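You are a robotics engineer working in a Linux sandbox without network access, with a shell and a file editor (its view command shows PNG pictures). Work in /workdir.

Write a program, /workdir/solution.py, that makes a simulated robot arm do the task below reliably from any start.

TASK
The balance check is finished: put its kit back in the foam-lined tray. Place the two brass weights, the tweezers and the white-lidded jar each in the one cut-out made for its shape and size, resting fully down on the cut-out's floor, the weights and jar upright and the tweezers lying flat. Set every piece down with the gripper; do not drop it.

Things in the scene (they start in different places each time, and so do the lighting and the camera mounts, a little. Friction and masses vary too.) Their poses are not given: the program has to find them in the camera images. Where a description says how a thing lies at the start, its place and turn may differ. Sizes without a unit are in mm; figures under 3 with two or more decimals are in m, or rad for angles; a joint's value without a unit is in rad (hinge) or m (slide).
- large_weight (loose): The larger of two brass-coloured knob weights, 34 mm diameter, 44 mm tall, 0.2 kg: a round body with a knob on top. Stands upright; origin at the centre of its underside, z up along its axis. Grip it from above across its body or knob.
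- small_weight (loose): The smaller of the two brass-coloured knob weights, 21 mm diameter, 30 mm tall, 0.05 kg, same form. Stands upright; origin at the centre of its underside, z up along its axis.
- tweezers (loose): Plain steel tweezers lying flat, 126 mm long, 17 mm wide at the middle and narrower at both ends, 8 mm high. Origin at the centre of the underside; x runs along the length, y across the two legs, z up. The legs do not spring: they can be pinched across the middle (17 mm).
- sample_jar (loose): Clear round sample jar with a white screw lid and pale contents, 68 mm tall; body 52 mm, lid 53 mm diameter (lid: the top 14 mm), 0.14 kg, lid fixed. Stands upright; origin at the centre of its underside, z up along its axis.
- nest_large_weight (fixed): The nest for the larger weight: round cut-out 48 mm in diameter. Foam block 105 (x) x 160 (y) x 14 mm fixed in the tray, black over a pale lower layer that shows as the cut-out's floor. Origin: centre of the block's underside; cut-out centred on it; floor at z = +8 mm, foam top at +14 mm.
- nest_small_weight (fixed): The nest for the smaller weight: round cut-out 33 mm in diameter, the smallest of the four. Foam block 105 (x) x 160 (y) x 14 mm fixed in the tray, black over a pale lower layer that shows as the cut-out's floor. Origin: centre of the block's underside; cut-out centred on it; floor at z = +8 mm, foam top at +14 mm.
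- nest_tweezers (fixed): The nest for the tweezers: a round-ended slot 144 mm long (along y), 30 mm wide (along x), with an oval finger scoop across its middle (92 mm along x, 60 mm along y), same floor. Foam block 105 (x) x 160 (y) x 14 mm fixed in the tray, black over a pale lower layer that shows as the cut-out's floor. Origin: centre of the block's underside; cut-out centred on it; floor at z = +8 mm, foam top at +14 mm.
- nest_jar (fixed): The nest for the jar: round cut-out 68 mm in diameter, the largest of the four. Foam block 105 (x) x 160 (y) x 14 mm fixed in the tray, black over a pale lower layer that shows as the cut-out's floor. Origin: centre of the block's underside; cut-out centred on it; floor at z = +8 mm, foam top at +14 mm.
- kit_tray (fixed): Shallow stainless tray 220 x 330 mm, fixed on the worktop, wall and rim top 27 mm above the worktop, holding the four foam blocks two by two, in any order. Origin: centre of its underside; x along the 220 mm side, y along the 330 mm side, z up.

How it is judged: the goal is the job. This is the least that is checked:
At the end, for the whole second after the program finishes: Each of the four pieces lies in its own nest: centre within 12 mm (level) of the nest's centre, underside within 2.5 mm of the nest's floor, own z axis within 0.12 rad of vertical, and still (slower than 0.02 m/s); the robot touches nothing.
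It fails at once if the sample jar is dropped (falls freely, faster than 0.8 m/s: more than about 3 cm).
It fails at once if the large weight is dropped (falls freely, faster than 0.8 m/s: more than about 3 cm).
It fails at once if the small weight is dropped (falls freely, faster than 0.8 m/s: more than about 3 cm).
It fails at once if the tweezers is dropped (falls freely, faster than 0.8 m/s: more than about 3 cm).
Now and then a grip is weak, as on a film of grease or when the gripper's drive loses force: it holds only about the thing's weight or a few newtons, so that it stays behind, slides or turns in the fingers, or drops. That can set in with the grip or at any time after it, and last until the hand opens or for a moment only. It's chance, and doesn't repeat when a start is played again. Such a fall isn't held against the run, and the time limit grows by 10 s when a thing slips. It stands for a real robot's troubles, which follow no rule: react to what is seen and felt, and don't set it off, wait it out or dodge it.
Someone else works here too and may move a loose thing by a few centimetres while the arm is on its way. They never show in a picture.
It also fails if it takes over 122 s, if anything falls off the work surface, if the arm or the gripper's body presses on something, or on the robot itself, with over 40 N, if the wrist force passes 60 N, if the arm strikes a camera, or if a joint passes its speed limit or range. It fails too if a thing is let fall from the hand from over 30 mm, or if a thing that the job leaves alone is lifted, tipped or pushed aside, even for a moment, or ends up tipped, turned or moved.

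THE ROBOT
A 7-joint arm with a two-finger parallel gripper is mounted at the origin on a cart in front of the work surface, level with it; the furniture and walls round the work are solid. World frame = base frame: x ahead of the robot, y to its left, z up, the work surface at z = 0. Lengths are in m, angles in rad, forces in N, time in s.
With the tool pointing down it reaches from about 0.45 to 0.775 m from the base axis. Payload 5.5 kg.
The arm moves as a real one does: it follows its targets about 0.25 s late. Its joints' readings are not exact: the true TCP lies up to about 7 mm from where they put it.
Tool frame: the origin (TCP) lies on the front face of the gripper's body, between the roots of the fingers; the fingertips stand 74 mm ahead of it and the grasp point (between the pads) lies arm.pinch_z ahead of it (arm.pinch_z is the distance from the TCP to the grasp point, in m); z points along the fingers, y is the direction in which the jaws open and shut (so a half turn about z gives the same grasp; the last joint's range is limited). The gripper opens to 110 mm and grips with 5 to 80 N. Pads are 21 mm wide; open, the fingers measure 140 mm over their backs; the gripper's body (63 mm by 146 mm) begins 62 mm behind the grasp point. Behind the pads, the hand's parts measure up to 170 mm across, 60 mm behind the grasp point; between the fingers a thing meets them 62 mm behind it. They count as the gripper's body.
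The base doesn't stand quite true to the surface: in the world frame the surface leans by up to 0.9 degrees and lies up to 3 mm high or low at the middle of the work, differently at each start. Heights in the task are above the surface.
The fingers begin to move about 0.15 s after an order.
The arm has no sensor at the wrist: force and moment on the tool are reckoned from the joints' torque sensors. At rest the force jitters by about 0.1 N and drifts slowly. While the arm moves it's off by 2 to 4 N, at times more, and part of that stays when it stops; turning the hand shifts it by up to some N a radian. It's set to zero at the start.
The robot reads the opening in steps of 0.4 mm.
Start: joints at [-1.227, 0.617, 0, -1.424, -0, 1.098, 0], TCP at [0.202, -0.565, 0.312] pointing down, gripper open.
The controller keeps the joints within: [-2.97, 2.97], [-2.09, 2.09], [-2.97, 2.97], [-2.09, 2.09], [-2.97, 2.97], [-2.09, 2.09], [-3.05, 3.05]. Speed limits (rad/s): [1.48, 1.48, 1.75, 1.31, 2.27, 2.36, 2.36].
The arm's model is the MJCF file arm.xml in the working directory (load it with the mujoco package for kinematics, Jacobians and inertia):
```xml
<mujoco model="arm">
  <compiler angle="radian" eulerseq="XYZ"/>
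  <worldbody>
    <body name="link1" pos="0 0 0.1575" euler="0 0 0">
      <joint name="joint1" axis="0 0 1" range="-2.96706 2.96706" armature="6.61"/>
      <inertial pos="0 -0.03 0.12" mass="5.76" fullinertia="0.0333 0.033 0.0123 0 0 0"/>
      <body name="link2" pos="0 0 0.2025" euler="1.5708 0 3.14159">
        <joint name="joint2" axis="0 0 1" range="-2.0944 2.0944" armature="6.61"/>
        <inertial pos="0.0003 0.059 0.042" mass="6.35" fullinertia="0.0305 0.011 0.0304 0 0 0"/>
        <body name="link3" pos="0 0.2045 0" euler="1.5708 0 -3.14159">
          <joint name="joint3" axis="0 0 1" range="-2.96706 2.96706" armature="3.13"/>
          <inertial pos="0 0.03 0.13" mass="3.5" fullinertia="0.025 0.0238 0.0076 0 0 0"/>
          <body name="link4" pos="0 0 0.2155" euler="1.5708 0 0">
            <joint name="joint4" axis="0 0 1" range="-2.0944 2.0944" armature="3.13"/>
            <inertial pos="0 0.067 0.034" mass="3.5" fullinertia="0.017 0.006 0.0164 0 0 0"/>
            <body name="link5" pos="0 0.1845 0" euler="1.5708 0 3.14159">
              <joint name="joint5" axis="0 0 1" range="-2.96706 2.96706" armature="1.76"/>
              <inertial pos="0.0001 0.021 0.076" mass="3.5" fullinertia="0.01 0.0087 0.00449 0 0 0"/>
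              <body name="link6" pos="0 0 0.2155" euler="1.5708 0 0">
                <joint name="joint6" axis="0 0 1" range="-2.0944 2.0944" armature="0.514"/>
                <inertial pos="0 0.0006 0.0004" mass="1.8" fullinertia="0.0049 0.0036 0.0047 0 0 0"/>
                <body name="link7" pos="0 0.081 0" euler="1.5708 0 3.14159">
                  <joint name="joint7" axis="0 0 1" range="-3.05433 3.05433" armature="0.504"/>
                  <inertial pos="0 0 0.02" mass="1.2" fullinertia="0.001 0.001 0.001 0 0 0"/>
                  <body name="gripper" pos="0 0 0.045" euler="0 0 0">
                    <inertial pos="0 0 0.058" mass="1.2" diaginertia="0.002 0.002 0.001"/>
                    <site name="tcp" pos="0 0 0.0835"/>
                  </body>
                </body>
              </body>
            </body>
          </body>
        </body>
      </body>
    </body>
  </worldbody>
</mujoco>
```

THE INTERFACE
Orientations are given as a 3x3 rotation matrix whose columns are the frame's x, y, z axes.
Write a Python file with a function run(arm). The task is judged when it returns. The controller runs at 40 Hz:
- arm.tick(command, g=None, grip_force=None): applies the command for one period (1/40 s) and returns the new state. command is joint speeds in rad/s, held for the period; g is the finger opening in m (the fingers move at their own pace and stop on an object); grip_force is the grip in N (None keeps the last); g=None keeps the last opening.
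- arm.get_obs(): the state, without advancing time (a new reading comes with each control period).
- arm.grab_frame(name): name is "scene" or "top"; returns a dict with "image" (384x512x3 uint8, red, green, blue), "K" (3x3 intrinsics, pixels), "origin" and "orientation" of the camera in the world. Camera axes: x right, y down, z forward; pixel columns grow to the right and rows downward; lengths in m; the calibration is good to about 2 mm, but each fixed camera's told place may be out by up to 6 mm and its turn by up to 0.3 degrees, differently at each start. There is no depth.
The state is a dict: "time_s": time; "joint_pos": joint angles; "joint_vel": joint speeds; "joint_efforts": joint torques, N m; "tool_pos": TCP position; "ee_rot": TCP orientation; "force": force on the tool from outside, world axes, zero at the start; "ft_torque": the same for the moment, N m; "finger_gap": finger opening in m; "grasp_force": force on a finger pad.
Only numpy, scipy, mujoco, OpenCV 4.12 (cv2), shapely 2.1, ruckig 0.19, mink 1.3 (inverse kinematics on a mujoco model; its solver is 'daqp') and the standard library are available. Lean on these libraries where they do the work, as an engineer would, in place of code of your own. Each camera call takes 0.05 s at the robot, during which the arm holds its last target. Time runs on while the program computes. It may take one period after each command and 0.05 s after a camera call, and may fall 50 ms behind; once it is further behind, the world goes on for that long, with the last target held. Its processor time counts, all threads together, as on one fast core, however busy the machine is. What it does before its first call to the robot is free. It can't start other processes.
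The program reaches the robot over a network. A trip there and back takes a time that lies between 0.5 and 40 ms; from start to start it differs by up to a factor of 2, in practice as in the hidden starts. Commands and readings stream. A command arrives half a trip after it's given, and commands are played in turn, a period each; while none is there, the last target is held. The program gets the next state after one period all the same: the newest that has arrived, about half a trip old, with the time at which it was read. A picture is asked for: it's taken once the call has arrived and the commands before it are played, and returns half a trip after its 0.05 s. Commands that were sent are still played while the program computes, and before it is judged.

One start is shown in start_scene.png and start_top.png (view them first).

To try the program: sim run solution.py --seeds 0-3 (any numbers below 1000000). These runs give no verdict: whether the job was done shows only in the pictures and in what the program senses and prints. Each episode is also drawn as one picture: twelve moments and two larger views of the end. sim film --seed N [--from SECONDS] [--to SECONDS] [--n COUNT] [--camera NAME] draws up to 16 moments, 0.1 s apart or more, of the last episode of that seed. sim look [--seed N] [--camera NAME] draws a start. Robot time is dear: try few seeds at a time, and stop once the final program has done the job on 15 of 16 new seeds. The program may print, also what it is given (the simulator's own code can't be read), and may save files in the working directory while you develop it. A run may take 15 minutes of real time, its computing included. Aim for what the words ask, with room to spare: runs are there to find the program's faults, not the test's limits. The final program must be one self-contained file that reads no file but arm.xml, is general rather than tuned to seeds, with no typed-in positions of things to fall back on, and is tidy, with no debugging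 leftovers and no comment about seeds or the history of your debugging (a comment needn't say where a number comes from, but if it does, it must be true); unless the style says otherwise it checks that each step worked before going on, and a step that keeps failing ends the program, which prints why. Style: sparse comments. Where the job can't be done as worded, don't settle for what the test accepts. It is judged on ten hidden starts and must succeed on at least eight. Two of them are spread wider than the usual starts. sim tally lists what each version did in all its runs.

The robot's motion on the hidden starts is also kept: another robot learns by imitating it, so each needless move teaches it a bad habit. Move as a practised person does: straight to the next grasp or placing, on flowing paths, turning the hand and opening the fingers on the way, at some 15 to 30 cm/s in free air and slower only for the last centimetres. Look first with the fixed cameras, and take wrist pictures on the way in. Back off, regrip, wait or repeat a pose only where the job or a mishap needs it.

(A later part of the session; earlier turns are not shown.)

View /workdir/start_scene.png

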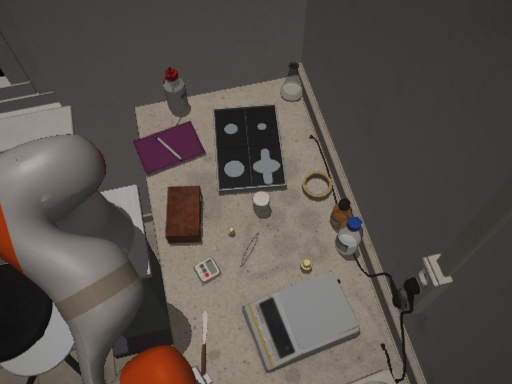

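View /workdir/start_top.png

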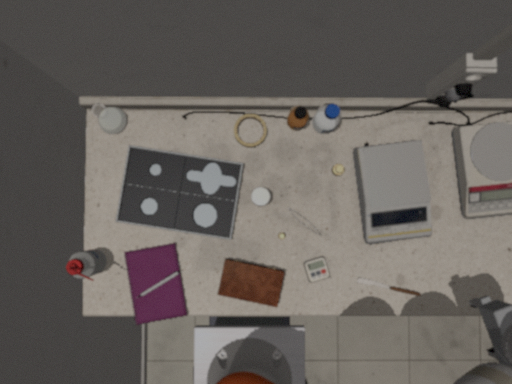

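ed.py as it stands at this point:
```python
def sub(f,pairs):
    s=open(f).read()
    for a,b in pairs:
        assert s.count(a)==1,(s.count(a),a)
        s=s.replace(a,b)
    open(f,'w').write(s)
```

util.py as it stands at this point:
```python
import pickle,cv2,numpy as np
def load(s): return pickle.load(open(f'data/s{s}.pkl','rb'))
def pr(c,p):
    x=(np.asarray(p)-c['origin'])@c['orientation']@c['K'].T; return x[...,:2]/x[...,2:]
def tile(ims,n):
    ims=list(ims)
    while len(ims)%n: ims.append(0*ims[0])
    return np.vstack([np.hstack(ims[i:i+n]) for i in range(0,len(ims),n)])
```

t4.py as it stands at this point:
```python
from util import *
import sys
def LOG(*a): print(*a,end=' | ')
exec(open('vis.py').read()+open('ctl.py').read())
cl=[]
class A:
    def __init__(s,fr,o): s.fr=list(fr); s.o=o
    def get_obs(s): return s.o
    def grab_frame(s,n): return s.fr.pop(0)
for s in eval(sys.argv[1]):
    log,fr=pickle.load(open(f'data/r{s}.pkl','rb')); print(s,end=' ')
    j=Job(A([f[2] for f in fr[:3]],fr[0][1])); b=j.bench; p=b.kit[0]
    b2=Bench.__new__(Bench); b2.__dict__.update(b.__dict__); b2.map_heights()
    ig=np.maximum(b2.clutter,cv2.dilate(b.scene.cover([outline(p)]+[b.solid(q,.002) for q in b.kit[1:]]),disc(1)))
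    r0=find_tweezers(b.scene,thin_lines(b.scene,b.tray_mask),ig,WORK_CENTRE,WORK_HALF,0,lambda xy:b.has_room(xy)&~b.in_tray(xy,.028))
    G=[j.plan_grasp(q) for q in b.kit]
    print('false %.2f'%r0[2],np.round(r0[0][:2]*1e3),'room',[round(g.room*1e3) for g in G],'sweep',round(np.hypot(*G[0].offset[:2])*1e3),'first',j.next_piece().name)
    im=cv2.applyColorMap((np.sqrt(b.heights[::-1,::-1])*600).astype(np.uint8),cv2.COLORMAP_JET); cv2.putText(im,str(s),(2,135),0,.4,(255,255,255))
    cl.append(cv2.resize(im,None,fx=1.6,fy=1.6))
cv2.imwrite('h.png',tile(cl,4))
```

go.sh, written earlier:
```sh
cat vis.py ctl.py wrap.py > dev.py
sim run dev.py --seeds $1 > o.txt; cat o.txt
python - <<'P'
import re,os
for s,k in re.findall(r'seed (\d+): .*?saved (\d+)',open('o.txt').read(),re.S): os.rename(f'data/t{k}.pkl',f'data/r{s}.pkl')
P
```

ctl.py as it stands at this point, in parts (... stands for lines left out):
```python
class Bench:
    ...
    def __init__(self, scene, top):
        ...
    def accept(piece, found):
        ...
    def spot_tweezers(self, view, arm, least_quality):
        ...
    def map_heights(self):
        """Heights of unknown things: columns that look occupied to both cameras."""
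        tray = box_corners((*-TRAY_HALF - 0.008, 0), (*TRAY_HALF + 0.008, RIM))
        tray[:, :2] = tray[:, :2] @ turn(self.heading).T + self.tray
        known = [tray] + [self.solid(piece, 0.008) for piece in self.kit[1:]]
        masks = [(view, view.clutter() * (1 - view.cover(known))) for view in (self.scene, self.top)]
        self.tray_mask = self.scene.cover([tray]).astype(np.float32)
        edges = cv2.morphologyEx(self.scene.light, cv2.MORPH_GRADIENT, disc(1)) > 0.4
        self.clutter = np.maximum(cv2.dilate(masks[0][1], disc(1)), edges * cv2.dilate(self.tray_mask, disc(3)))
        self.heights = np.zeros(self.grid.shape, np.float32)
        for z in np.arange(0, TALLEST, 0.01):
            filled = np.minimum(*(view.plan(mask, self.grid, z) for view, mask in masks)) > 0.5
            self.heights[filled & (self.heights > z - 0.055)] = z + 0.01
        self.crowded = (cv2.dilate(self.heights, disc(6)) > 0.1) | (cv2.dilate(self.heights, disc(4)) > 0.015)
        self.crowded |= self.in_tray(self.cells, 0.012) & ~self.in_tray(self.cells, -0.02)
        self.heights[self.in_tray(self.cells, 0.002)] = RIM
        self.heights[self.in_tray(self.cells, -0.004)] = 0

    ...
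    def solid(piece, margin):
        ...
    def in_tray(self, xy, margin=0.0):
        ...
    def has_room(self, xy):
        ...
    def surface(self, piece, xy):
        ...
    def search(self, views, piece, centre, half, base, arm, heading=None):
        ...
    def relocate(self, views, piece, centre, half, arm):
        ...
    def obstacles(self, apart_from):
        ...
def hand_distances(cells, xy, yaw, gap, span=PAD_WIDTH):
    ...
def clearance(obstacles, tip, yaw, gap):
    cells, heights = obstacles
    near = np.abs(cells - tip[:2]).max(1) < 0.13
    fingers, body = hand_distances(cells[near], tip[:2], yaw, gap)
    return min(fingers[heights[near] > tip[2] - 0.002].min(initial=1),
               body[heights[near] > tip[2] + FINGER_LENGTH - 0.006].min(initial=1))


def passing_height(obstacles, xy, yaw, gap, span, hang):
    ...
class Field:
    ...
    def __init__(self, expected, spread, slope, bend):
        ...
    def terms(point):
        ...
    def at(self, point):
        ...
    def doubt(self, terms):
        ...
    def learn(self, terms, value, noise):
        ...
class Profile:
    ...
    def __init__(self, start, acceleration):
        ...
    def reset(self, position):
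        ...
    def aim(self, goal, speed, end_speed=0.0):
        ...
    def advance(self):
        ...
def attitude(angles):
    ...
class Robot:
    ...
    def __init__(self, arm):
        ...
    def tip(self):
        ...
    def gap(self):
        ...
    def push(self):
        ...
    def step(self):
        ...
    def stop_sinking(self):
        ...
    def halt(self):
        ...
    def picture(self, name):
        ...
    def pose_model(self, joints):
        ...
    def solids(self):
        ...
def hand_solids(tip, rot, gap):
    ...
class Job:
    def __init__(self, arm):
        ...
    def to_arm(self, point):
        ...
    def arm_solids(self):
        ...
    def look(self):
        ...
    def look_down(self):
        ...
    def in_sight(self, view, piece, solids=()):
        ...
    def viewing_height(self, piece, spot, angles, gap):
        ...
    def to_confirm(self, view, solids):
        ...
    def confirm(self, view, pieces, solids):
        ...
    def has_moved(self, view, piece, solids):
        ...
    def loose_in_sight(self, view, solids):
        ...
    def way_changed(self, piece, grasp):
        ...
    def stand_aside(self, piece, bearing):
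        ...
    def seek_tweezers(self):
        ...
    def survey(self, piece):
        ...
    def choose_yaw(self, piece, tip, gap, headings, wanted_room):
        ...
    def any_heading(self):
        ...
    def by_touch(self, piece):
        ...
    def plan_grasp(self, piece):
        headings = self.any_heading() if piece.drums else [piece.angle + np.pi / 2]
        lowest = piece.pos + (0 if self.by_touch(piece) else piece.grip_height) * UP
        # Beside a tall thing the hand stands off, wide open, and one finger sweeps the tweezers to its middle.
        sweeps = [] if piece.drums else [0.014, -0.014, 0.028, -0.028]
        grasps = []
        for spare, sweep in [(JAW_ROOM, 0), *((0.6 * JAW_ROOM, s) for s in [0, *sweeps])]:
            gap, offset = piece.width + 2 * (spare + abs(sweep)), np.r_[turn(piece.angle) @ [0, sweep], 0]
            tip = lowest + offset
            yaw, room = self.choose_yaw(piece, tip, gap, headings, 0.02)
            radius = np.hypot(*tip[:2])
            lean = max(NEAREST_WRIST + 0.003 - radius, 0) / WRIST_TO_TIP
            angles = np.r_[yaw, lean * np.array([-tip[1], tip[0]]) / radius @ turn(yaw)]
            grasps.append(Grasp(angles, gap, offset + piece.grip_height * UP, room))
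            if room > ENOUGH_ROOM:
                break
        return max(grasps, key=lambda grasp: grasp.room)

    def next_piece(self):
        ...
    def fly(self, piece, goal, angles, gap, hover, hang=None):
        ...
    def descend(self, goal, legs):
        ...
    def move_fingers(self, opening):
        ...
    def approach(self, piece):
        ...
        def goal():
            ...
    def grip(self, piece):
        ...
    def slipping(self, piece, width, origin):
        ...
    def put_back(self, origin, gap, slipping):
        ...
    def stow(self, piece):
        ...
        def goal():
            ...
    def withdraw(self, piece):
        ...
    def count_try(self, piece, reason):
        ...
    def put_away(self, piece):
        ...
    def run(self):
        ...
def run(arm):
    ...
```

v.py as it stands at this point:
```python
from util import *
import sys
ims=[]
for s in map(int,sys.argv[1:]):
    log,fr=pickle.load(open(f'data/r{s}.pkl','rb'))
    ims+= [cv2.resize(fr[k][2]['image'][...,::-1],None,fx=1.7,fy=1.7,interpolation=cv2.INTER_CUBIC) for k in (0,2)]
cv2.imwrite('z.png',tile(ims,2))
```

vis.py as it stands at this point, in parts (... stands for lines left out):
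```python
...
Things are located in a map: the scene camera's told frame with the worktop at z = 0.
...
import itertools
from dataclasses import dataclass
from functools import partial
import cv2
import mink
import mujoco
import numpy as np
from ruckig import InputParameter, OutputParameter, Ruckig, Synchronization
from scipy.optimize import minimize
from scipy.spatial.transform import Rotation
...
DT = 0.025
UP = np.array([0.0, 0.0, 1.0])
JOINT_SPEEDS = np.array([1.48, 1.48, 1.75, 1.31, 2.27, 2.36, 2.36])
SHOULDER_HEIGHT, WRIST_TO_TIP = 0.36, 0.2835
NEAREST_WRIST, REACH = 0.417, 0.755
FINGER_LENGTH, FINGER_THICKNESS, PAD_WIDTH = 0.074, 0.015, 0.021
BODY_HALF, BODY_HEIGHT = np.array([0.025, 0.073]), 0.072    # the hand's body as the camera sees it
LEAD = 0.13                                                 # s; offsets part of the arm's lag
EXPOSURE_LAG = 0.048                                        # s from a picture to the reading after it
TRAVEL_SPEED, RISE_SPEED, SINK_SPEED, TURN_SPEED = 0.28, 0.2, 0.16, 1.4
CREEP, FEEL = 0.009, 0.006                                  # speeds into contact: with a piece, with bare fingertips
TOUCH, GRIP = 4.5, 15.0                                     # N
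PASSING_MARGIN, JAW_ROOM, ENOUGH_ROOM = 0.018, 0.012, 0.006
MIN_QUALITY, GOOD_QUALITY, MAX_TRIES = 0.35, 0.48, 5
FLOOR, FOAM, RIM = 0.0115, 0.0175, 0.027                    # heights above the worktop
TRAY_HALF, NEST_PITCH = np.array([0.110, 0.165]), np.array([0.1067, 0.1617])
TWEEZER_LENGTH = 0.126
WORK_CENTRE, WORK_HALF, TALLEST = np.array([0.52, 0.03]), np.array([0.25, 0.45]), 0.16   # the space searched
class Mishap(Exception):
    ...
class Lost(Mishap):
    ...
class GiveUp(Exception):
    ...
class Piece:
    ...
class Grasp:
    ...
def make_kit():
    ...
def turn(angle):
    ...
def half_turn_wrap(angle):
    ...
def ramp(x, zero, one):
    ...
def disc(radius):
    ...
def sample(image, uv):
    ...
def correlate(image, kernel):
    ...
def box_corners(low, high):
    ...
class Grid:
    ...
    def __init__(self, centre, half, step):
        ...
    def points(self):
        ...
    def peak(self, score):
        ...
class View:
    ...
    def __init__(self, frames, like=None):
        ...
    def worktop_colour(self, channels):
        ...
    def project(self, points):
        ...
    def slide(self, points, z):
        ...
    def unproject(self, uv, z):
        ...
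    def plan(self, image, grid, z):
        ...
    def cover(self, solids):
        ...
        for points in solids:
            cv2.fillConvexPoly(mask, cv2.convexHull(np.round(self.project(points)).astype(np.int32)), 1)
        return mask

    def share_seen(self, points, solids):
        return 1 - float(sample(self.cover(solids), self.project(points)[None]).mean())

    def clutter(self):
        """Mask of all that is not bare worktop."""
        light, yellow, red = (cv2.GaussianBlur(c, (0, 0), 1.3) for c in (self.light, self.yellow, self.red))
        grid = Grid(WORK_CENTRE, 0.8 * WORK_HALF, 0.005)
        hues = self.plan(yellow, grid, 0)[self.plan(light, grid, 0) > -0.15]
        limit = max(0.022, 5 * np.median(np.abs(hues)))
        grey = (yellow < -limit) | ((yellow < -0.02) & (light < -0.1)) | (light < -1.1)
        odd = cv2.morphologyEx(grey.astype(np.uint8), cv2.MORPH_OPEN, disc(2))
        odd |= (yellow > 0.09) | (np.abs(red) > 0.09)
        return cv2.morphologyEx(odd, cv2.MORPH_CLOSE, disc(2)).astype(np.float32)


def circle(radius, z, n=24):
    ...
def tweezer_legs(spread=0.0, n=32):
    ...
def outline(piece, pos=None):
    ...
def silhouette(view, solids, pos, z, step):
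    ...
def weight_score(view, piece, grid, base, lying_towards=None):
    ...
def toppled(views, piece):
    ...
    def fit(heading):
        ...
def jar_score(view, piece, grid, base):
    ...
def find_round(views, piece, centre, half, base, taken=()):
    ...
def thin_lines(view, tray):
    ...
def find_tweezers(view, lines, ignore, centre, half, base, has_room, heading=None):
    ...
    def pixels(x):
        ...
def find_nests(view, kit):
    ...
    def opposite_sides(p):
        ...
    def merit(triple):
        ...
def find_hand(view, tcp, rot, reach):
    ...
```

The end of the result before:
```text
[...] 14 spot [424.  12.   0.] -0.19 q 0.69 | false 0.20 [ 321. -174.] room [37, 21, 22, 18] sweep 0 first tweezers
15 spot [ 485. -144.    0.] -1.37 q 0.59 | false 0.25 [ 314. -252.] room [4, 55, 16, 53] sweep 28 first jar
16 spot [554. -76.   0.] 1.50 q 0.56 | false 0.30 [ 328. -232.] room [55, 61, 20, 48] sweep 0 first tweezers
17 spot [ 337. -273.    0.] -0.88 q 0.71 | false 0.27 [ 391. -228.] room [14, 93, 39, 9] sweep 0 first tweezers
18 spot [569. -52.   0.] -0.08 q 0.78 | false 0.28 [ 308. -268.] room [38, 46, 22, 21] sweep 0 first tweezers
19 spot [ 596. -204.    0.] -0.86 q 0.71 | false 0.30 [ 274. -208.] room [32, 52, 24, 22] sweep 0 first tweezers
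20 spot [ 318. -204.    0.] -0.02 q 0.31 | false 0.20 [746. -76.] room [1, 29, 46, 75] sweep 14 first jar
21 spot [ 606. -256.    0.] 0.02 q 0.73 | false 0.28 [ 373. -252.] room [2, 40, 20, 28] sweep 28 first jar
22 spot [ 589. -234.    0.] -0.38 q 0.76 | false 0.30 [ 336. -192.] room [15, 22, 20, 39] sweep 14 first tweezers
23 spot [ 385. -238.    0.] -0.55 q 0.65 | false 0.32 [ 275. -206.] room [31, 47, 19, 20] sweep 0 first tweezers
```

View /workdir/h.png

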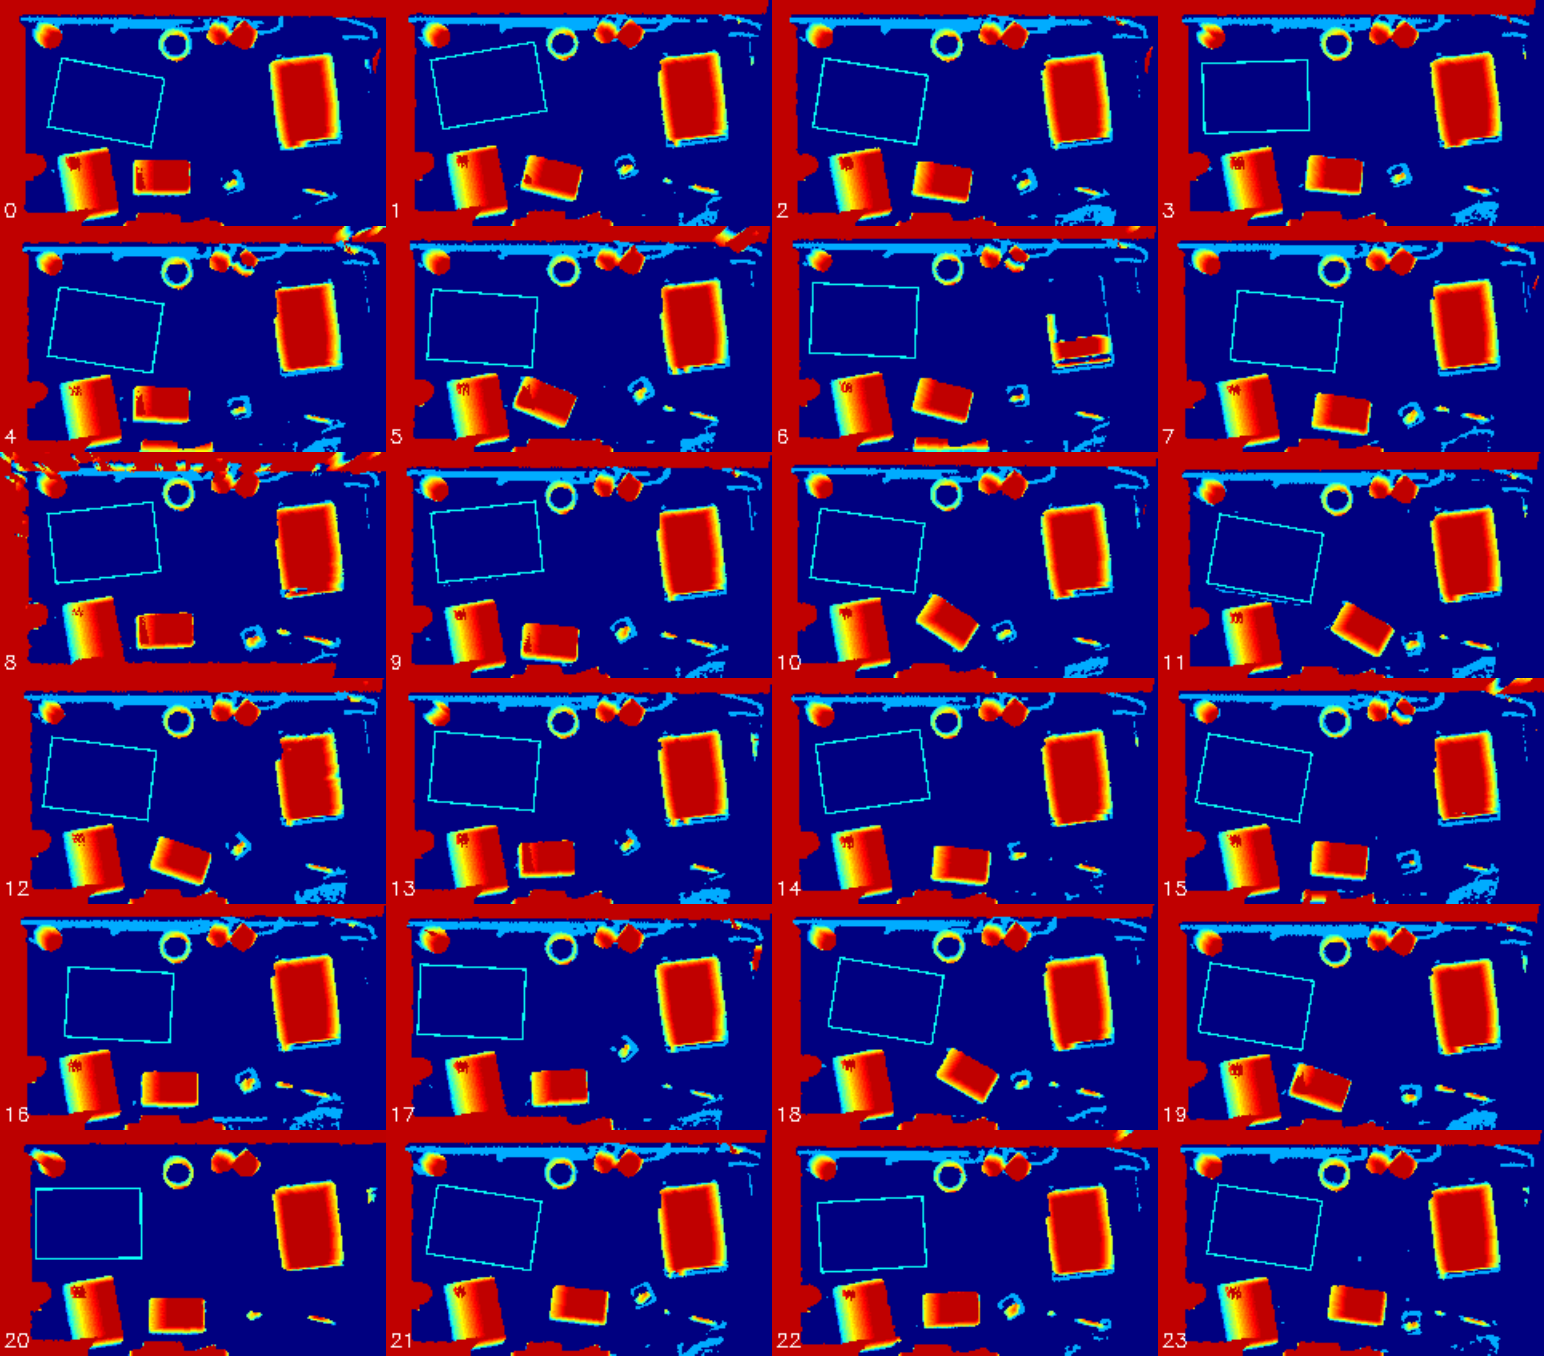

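```bash
cd /workdir; python - <<'E'
from ed import sub
sub('ctl.py',[("tip[2] + FINGER_LENGTH - 0.006]","tip[2] + FINGER_LENGTH - 0.005]")])
E
cat > u2.py <<'E'
from util import *
def LOG(*a): pass
exec(open('vis.py').read()+open('ctl.py').read())
ims=[]
for s in range(24):
    log,fr=pickle.load(open(f'data/r{s}.pkl','rb'))
    out=[]
    for V in (View([fr[0][2],fr[1][2]]),View([fr[2][2]])):
        g=Grid((.58,-.39),.04,.004)
        grid = Grid(WORK_CENTRE, 0.8 * WORK_HALF, 0.005)
        l,y=(cv2.GaussianBlur(c,(0,0),1.3) for c in (V.light,V.yellow))
        hues = V.plan(y, grid, 0)[V.plan(l, grid, 0) > -0.15]
        out+=['L %.2f Y %.3f R %.3f lim %.3f  '%(*[np.median(V.plan(c,g,.09)) for c in (V.light,V.yellow,V.red)],5*np.median(abs(hues)))]
        if s==6: ims+=[V.rgb[...,::-1].astype('u1'),cv2.cvtColor((ramp(y,-.08,.08)*255).astype('u1'),8),cv2.cvtColor((V.clutter()*255).astype('u1'),8)]
    print(s,*out)
cv2.imwrite('z.png',tile(ims,3))
E
python u2.py
```

View /workdir/z.png

```text
0 L 0.04 Y -0.067 R -0.031 lim 0.017   L -0.07 Y -0.044 R -0.020 lim 0.012  
1 L -0.09 Y -0.069 R -0.032 lim 0.018   L 0.00 Y -0.049 R -0.027 lim 0.012  
2 L -0.06 Y -0.067 R -0.023 lim 0.019   L -0.10 Y -0.043 R -0.019 lim 0.011  
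3 L 0.02 Y -0.070 R -0.032 lim 0.017   L 0.02 Y -0.044 R -0.020 lim 0.011  
4 L -0.27 Y -0.069 R -0.023 lim 0.022   L -0.22 Y -0.036 R -0.005 lim 0.051  
5 L -0.26 Y -0.107 R -0.043 lim 0.029   L -0.20 Y -0.062 R -0.011 lim 0.045  
6 L -0.25 Y -0.030 R -0.000 lim 0.015   L -0.22 Y -0.016 R -0.000 lim 0.032  
7 L -0.16 Y -0.046 R -0.011 lim 0.018   L -0.16 Y -0.034 R -0.007 lim 0.012  
8 L -0.21 Y -0.153 R -0.068 lim 0.027   L -0.19 Y -0.087 R -0.013 lim 0.062  
9 L -0.18 Y -0.058 R -0.017 lim 0.015   L -0.16 Y -0.037 R -0.010 lim 0.011  
10 L -0.05 Y -0.068 R -0.031 lim 0.019   L 0.06 Y -0.062 R -0.028 lim 0.012  
11 L -0.06 Y -0.072 R -0.033 lim 0.017   L -0.04 Y -0.044 R -0.020 lim 0.011  
12 L -0.15 Y -0.035 R -0.002 lim 0.016   L -0.12 Y -0.022 R -0.001 lim 0.011  
13 L -0.02 Y -0.071 R -0.032 lim 0.018   L 0.02 Y -0.032 R -0.011 lim 0.012  
14 L -0.08 Y -0.066 R -0.032 lim 0.016   L 0.01 Y -0.044 R -0.019 lim 0.012  
15 L -0.29 Y -0.061 R -0.018 lim 0.022   L -0.21 Y -0.026 R -0.003 lim 0.048  
16 L -0.23 Y -0.068 R -0.023 lim 0.017   L -0.18 Y -0.043 R -0.015 lim 0.012  
17 L -0.05 Y -0.140 R -0.072 lim 0.019   L -0.07 Y -0.097 R -0.049 lim 0.013  
18 L -0.02 Y -0.066 R -0.030 lim 0.017   L -0.04 Y -0.045 R -0.021 lim 0.013  
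19 L -0.07 Y -0.077 R -0.033 lim 0.017   L -0.04 Y -0.054 R -0.021 lim 0.011  
20 L -0.09 Y -0.068 R -0.032 lim 0.019   L -0.02 Y -0.043 R -0.019 lim 0.012  
21 L -0.12 Y -0.046 R -0.011 lim 0.017   L -0.10 Y -0.031 R -0.006 lim 0.012  
22 L -0.22 Y -0.088 R -0.036 lim 0.017   L -0.20 Y -0.053 R -0.012 lim 0.033  
23 L -0.08 Y -0.067 R -0.030 lim 0.021   L -0.01 Y -0.047 R -0.021 lim 0.014
```

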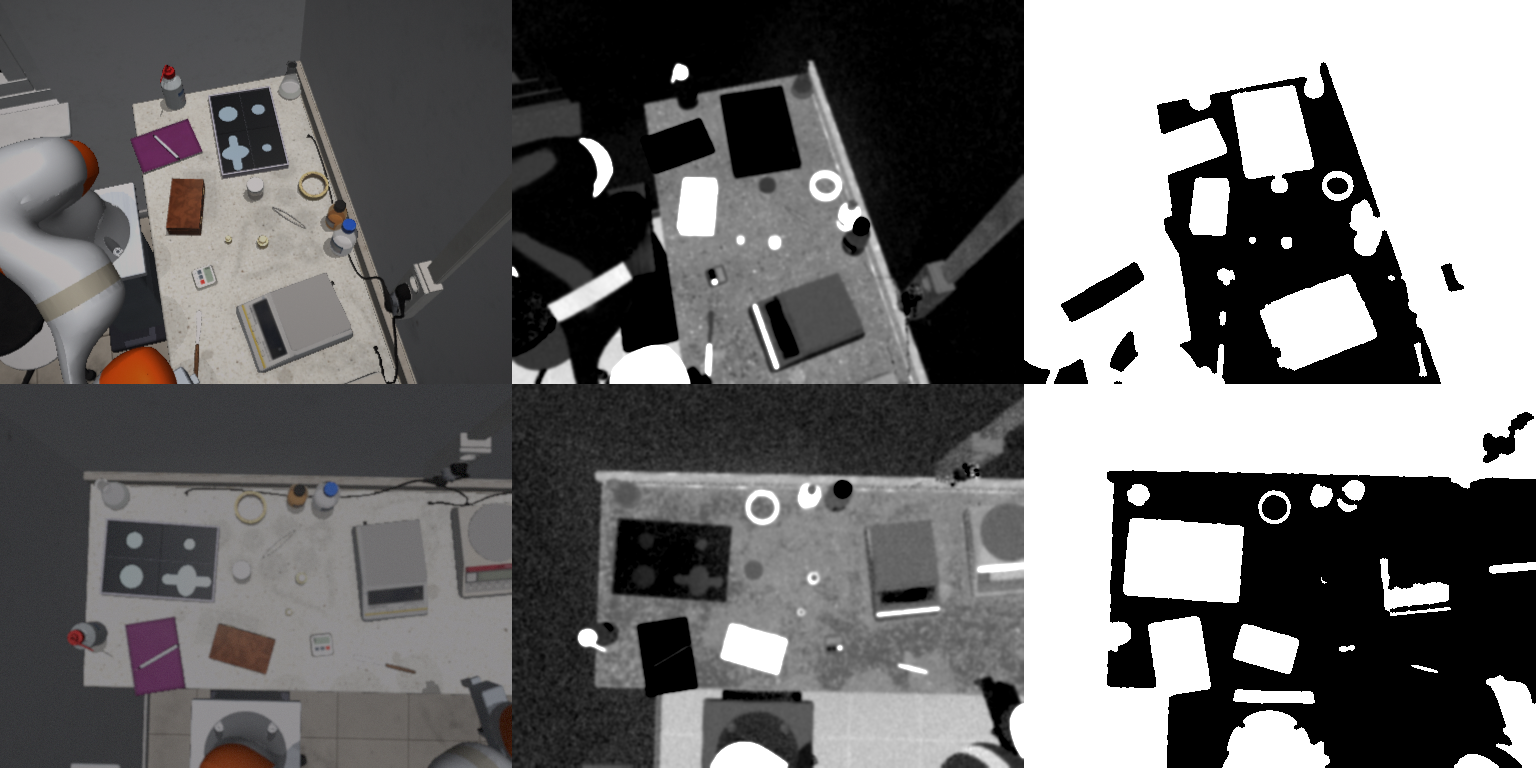

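```bash
cd /workdir; python - <<'E'
from ed import sub
sub('vis.py',[('''    def clutter(self):
        """Mask of all that is not bare worktop."""''','''    def clutter(self, tint):
        """Mask of all that is not bare worktop. A dull patch bluer by tint is a thing rather than a shadow."""'''),
("(yellow < -0.02) & (light < -0.1)","(yellow < -tint) & (light < -0.1)")])
sub('ctl.py',[("masks = [(view, view.clutter() * (1 - view.cover(known))) for view in (self.scene, self.top)]",
"masks = [(view, view.clutter(tint) * (1 - view.cover(known)))\n                 for view, tint in ((self.scene, 0.018), (self.top, 0.007))]")])
E
python t4.py "range(24)"
```

View /workdir/h.png

```text
0 spot [541. -61.   0.] 0.94 q 0.54 | false 0.28 [ 319. -179.] room [65, 52, 54, 7] sweep 0 first tweezers
1 spot [ 477. -139.    0.] 0.02 q 0.75 | false 0.21 [ 360. -155.] room [51, 40, 24, 13] sweep 0 first tweezers
2 spot [555.   3.   0.] -0.06 q 0.84 | false 0.30 [ 326. -241.] room [8, 45, 36, 11] sweep 0 first tweezers
3 spot [ 582. -192.    0.] -1.10 q 0.64 | false 0.28 [ 338. -212.] room [47, 52, 48, 43] sweep 0 first tweezers
4 spot [551. -84.   0.] 0.55 q 0.70 | false 0.32 [ 298. -164.] room [37, 45, 19, 22] sweep 0 first tweezers
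5 spot [472. -94.   0.] 0.19 q 0.78 | false 0.33 [ 346. -209.] room [45, 35, 38, 23] sweep 0 first tweezers
6 spot [614. -82.   0.] -0.84 q 0.75 | false 0.28 [ 356. -227.] room [11, 61, 50, 29] sweep 0 first tweezers
7 spot [ 360. -221.    0.] -0.58 q 0.70 | false 0.38 [ 299. -241.] room [24, 20, 19, 23] sweep 0 first tweezers
8 spot [ 528. -153.    0.] -1.47 q 0.60 | false 0.21 [ 324. -253.] room [6, 46, 41, 41] sweep 0 first tweezers
9 spot [ 458. -120.    0.] -0.09 q 0.77 | false 0.29 [ 333. -188.] room [65, 41, 42, 14] sweep 0 first tweezers
10 spot [ 438. -249.    0.] -0.71 q 0.57 | false 0.22 [ 300. -136.] room [10, 28, 23, 77] sweep 0 first tweezers
11 spot [512. -44.   0.] 1.06 q 0.50 | false 0.23 [ 298. -254.] room [72, 22, 19, 17] sweep 0 first tweezers
12 spot [448.  27.   0.] -0.05 q 0.76 | false 0.31 [ 364. -186.] room [22, 21, 23, 20] sweep 0 first tweezers
13 spot [ 582. -213.    0.] -0.78 q 0.64 | false 0.28 [ 377. -194.] room [24, 52, 23, 26] sweep 0 first tweezers
14 spot [424.  12.   0.] -0.19 q 0.69 | false 0.20 [ 321. -174.] room [37, 21, 52, 18] sweep 0 first tweezers
15 spot [ 485. -144.    0.] -1.37 q 0.59 | false 0.25 [ 314. -252.] room [14, 55, 22, 53] sweep 0 first tweezers
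16 spot [554. -76.   0.] 1.50 q 0.56 | false 0.30 [ 328. -232.] room [55, 61, 19, 48] sweep 0 first tweezers
17 spot [ 337. -273.    0.] -0.88 q 0.71 | false 0.27 [ 391. -228.] room [14, 93, 39, 9] sweep 0 first tweezers
18 spot [569. -52.   0.] -0.08 q 0.78 | false 0.28 [ 308. -268.] room [38, 46, 38, 21] sweep 0 first tweezers
19 spot [ 596. -204.    0.] -0.86 q 0.71 | false 0.30 [ 274. -208.] room [32, 52, 24, 22] sweep 0 first tweezers
20 spot [ 318. -204.    0.] -0.02 q 0.31 | false 0.21 [746. -76.] room [1, 29, 46, 75] sweep 14 first jar
21 spot [ 606. -256.    0.] 0.02 q 0.73 | false 0.28 [ 373. -252.] room [-2, 40, 20, 29] sweep 28 first jar
22 spot [ 589. -234.    0.] -0.38 q 0.76 | false 0.35 [ 304. -158.] room [17, 22, 20, 39] sweep 28 first tweezers
23 spot [ 385. -238.    0.] -0.55 q 0.65 | false 0.32 [ 275. -206.] room [29, 47, 46, 20] sweep 0 first tweezers
```

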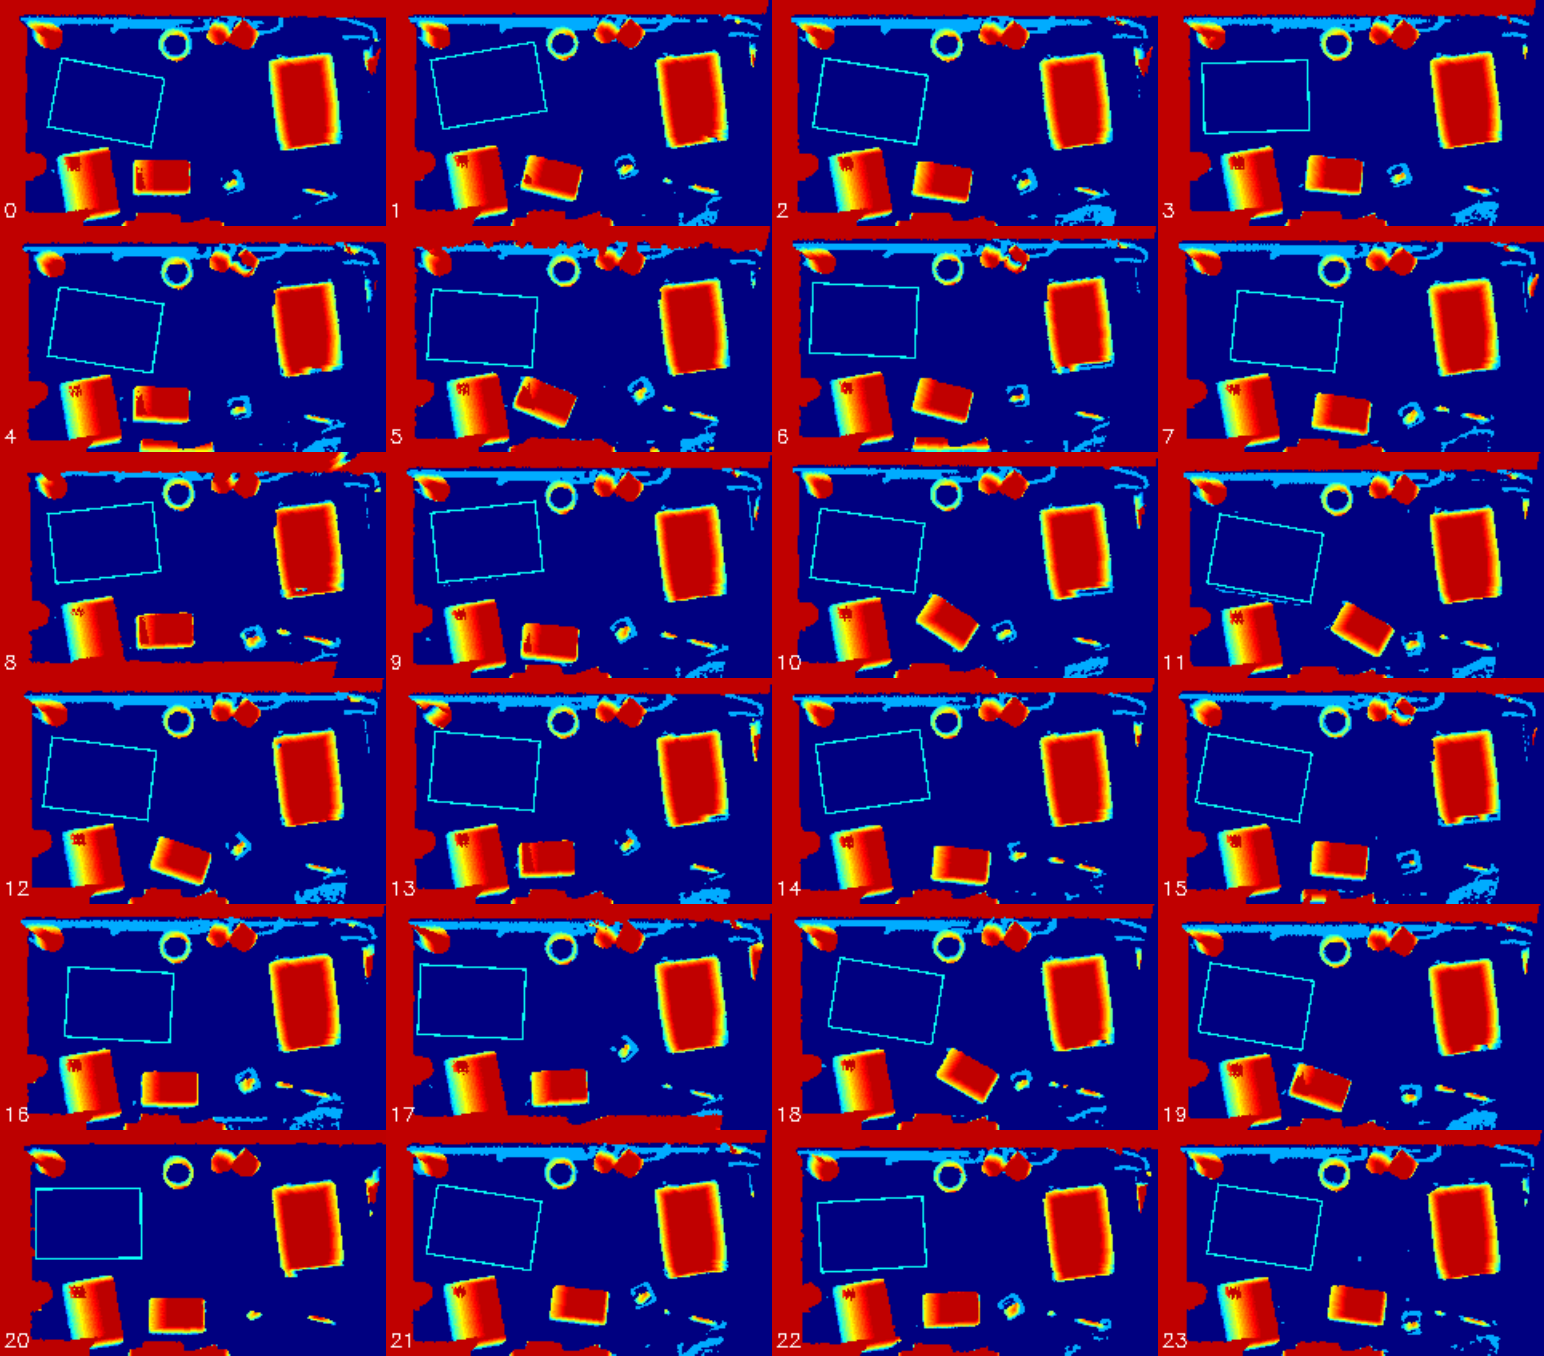

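```bash
cd /workdir; python - <<'E'
from ed import sub
sub('ctl.py',[("""        headings = self.any_heading() if piece.drums else [piece.angle + np.pi / 2]
        lowest""","        lowest"),
("""            tip = lowest + offset
""","""            tip, skews = lowest + offset, np.array([-0.1, 0, 0.1] if sweep else [0])
            headings = self.any_heading() if piece.drums else piece.angle + np.pi / 2 + skews
""")])
E
python t4.py "[21,22]"; bash go.sh 20-21
```

```text
21 spot [ 606. -256.    0.] 0.02 q 0.73 | false 0.28 [ 373. -252.] room [0, 40, 20, 29] sweep 28 first jar
22 spot [ 589. -234.    0.] -0.38 q 0.76 | false 0.35 [ 304. -158.] room [17, 22, 20, 39] sweep 28 first tweezers
seed 20: ran (38.69 s, 0.72 s of it while the program computed)
  peaks (forces smoothed over 0.04 s; joint_speed as a share of its limit): {'wrist_N': 15.21, 'joint_speed': 0.57}; upsets: ['sample_jar was moved 26 mm at 1.8 s']
  printed:
    0.00 spot [ 318. -204.    0.] -0.02 q 0.31
    0.00 approach jar [ 482. -262.    0.] [-0.05  0.    0.  ] [ 0.  0. 28.] room 0.029 look 0.150
    2.45   relook jar [-23.2  14.8   0. ] 0.000 q 0.49 tipz 0.146
    2.45 approach jar [ 459. -247.    0.] [-0.05  0.    0.  ] [ 0.  0. 28.] room 0.043 look 0.150
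    9.01   touch push 11.3 dz -2.4 v 0.009 tipz 39.1
    9.14 spot [ 365. -236.    0.] 1.44 q 0.45
    10.58 spot [ 365. -236.    0.] 1.43 q 0.44
    10.58 approach tweezers [ 365. -236.    0.] [-0.14  0.    0.  ] [0. 0. 2.] room 0.006 look 0.130
    12.98   relook tweezers [-0.9 -4.6  0. ] -0.001 q 0.40 tipz 0.125
    15.13   touch push 5.2 dz -0.0 v 0.006 tipz 4.0
    15.29   check jar scene [-2.1 -0.8] 1.561 q 0.92 True
    19.19   touch push 9.6 dz -1.8 v 0.009 tipz 13.9
    19.44 approach large weight [ 596. -164.    0.] [-0.25  0.    0.  ] [ 0.  0. 11.] room 0.047 look 0.087
    26.57   touch push 5.9 dz -0.8 v 0.009 tipz 21.0
    26.71   check tweezers scene [-1.2 -1. ] -0.005 q 0.69 True
    26.83 approach small weight [ 471. -123.   -0.] [-0.25  0.    0.  ] [ 0.  0. 10.] room 1.000 look 0.073
    30.06   check large weight scene [-0.4 -0.1] 1.561 q 0.81 True
    34.02   touch push 9.3 dz -0.3 v 0.009 tipz 20.6
    34.99   check small weight scene [-0.2 -0.7] 1.561 q 0.77 True
    All four pieces are in their cut-outs.
    34.99 DONE
    TOP jar [-0.1  1.4] 0.84
    TOP large weight [-0.5 -0.1] 0.81
    TOP small weight [-0.1 -2.7] 0.72
    saved 3404783
seed 21: ran (49.74 s, 0.82 s of it while the program computed)
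  peaks (forces smoothed over 0.04 s; joint_speed as a share of its limit): {'wrist_N': 25.92, 'joint_speed': 0.83}
  printed:
    0.00 spot [ 606. -256.    0.] 0.02 q 0.73
    0.00 approach jar [555. -16.   0.] [-0.05  0.    0.  ] [ 0.  0. 28.] room 0.040 look 0.110
    7.17   touch push 12.5 dz -1.7 v 0.009 tipz 39.8
    7.42 approach large weight [ 412. -102.    0.] [1.26 0.   0.  ] [ 0.  0. 11.] room 0.020 look 0.176
    11.23   touch push 20.3 dz -7.2 v 0.006 tipz 5.8
    11.73   check jar scene [0.6 0.8] -1.408 q 1.06 True
    12.23 SLIP gap 31.9 f 15.0 [-0.  0. 13.]
    12.36   touch push 13.5 dz 26.3 v 0.025 tipz 43.1
    12.6 s: the grip on the large weight gave way
    12.63 approach large weight [ 412. -102.    0.] [1.27 0.   0.  ] [ 0.  0. 11.] room 0.021 look 0.180
    19.67   touch push 8.7 dz -0.8 v 0.009 tipz 24.1
    19.93 approach small weight [ 619. -103.   -0.] [-0.17  0.    0.  ] [ 0.  0. 10.] room 0.029 look 0.075
    23.21   check large weight top [-2.6 -4.1] -1.408 q 0.62 True
    27.56   touch push 9.2 dz -0.2 v 0.009 tipz 24.1
    27.81 approach tweezers [ 606. -256.    0.] [-1.45  0.    0.  ] [-1. 28.  2.] room -0.000 look 0.104
    32.36   touch push 7.1 dz 0.2 v 0.006 tipz 7.8
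    32.51   check small weight scene [-0.6 -2.2] -1.408 q 0.75 True
    36.13   touch push 8.5 dz 3.2 v 0.009 tipz 19.7
    37.09   check tweezers scene [-3.3 -8.9] 0.018 q 0.59 False
    39.77   check tweezers scene [-3.2 -8.8] 0.018 q 0.60 False
    39.77 survey tweezers [478. 166.  12.] 1.43 q 0.61
    39.8 s: found the tweezers out of place
    39.77 approach tweezers [478. 166.  12.] [-0.14  0.    0.  ] [0. 0. 2.] room 0.015 look 0.070
    42.88   relook tweezers [-0.4 -4.8  6. ] -0.010 q 0.60 tipz 0.066
    43.42   touch push 5.2 dz 1.2 v 0.006 tipz 20.5
    45.61   touch push 4.5 dz -1.1 v 0.009 tipz 19.8
    46.58   check tweezers scene [-1.7 -1.5] 0.011 q 0.55 True
    All four pieces are in their cut-outs.
    46.58 DONE
    TOP jar [-0.8 -1.6] 0.98
    TOP large weight [-2.9 -4.2] 0.63
    TOP small weight [-0.7 -4. ] 0.43
    saved 3792598
seed 20 drawn, picture: /workdir/pics/film_49_20.png
seed 21 drawn, picture: /workdir/pics/film_49_21.png
2 run
```

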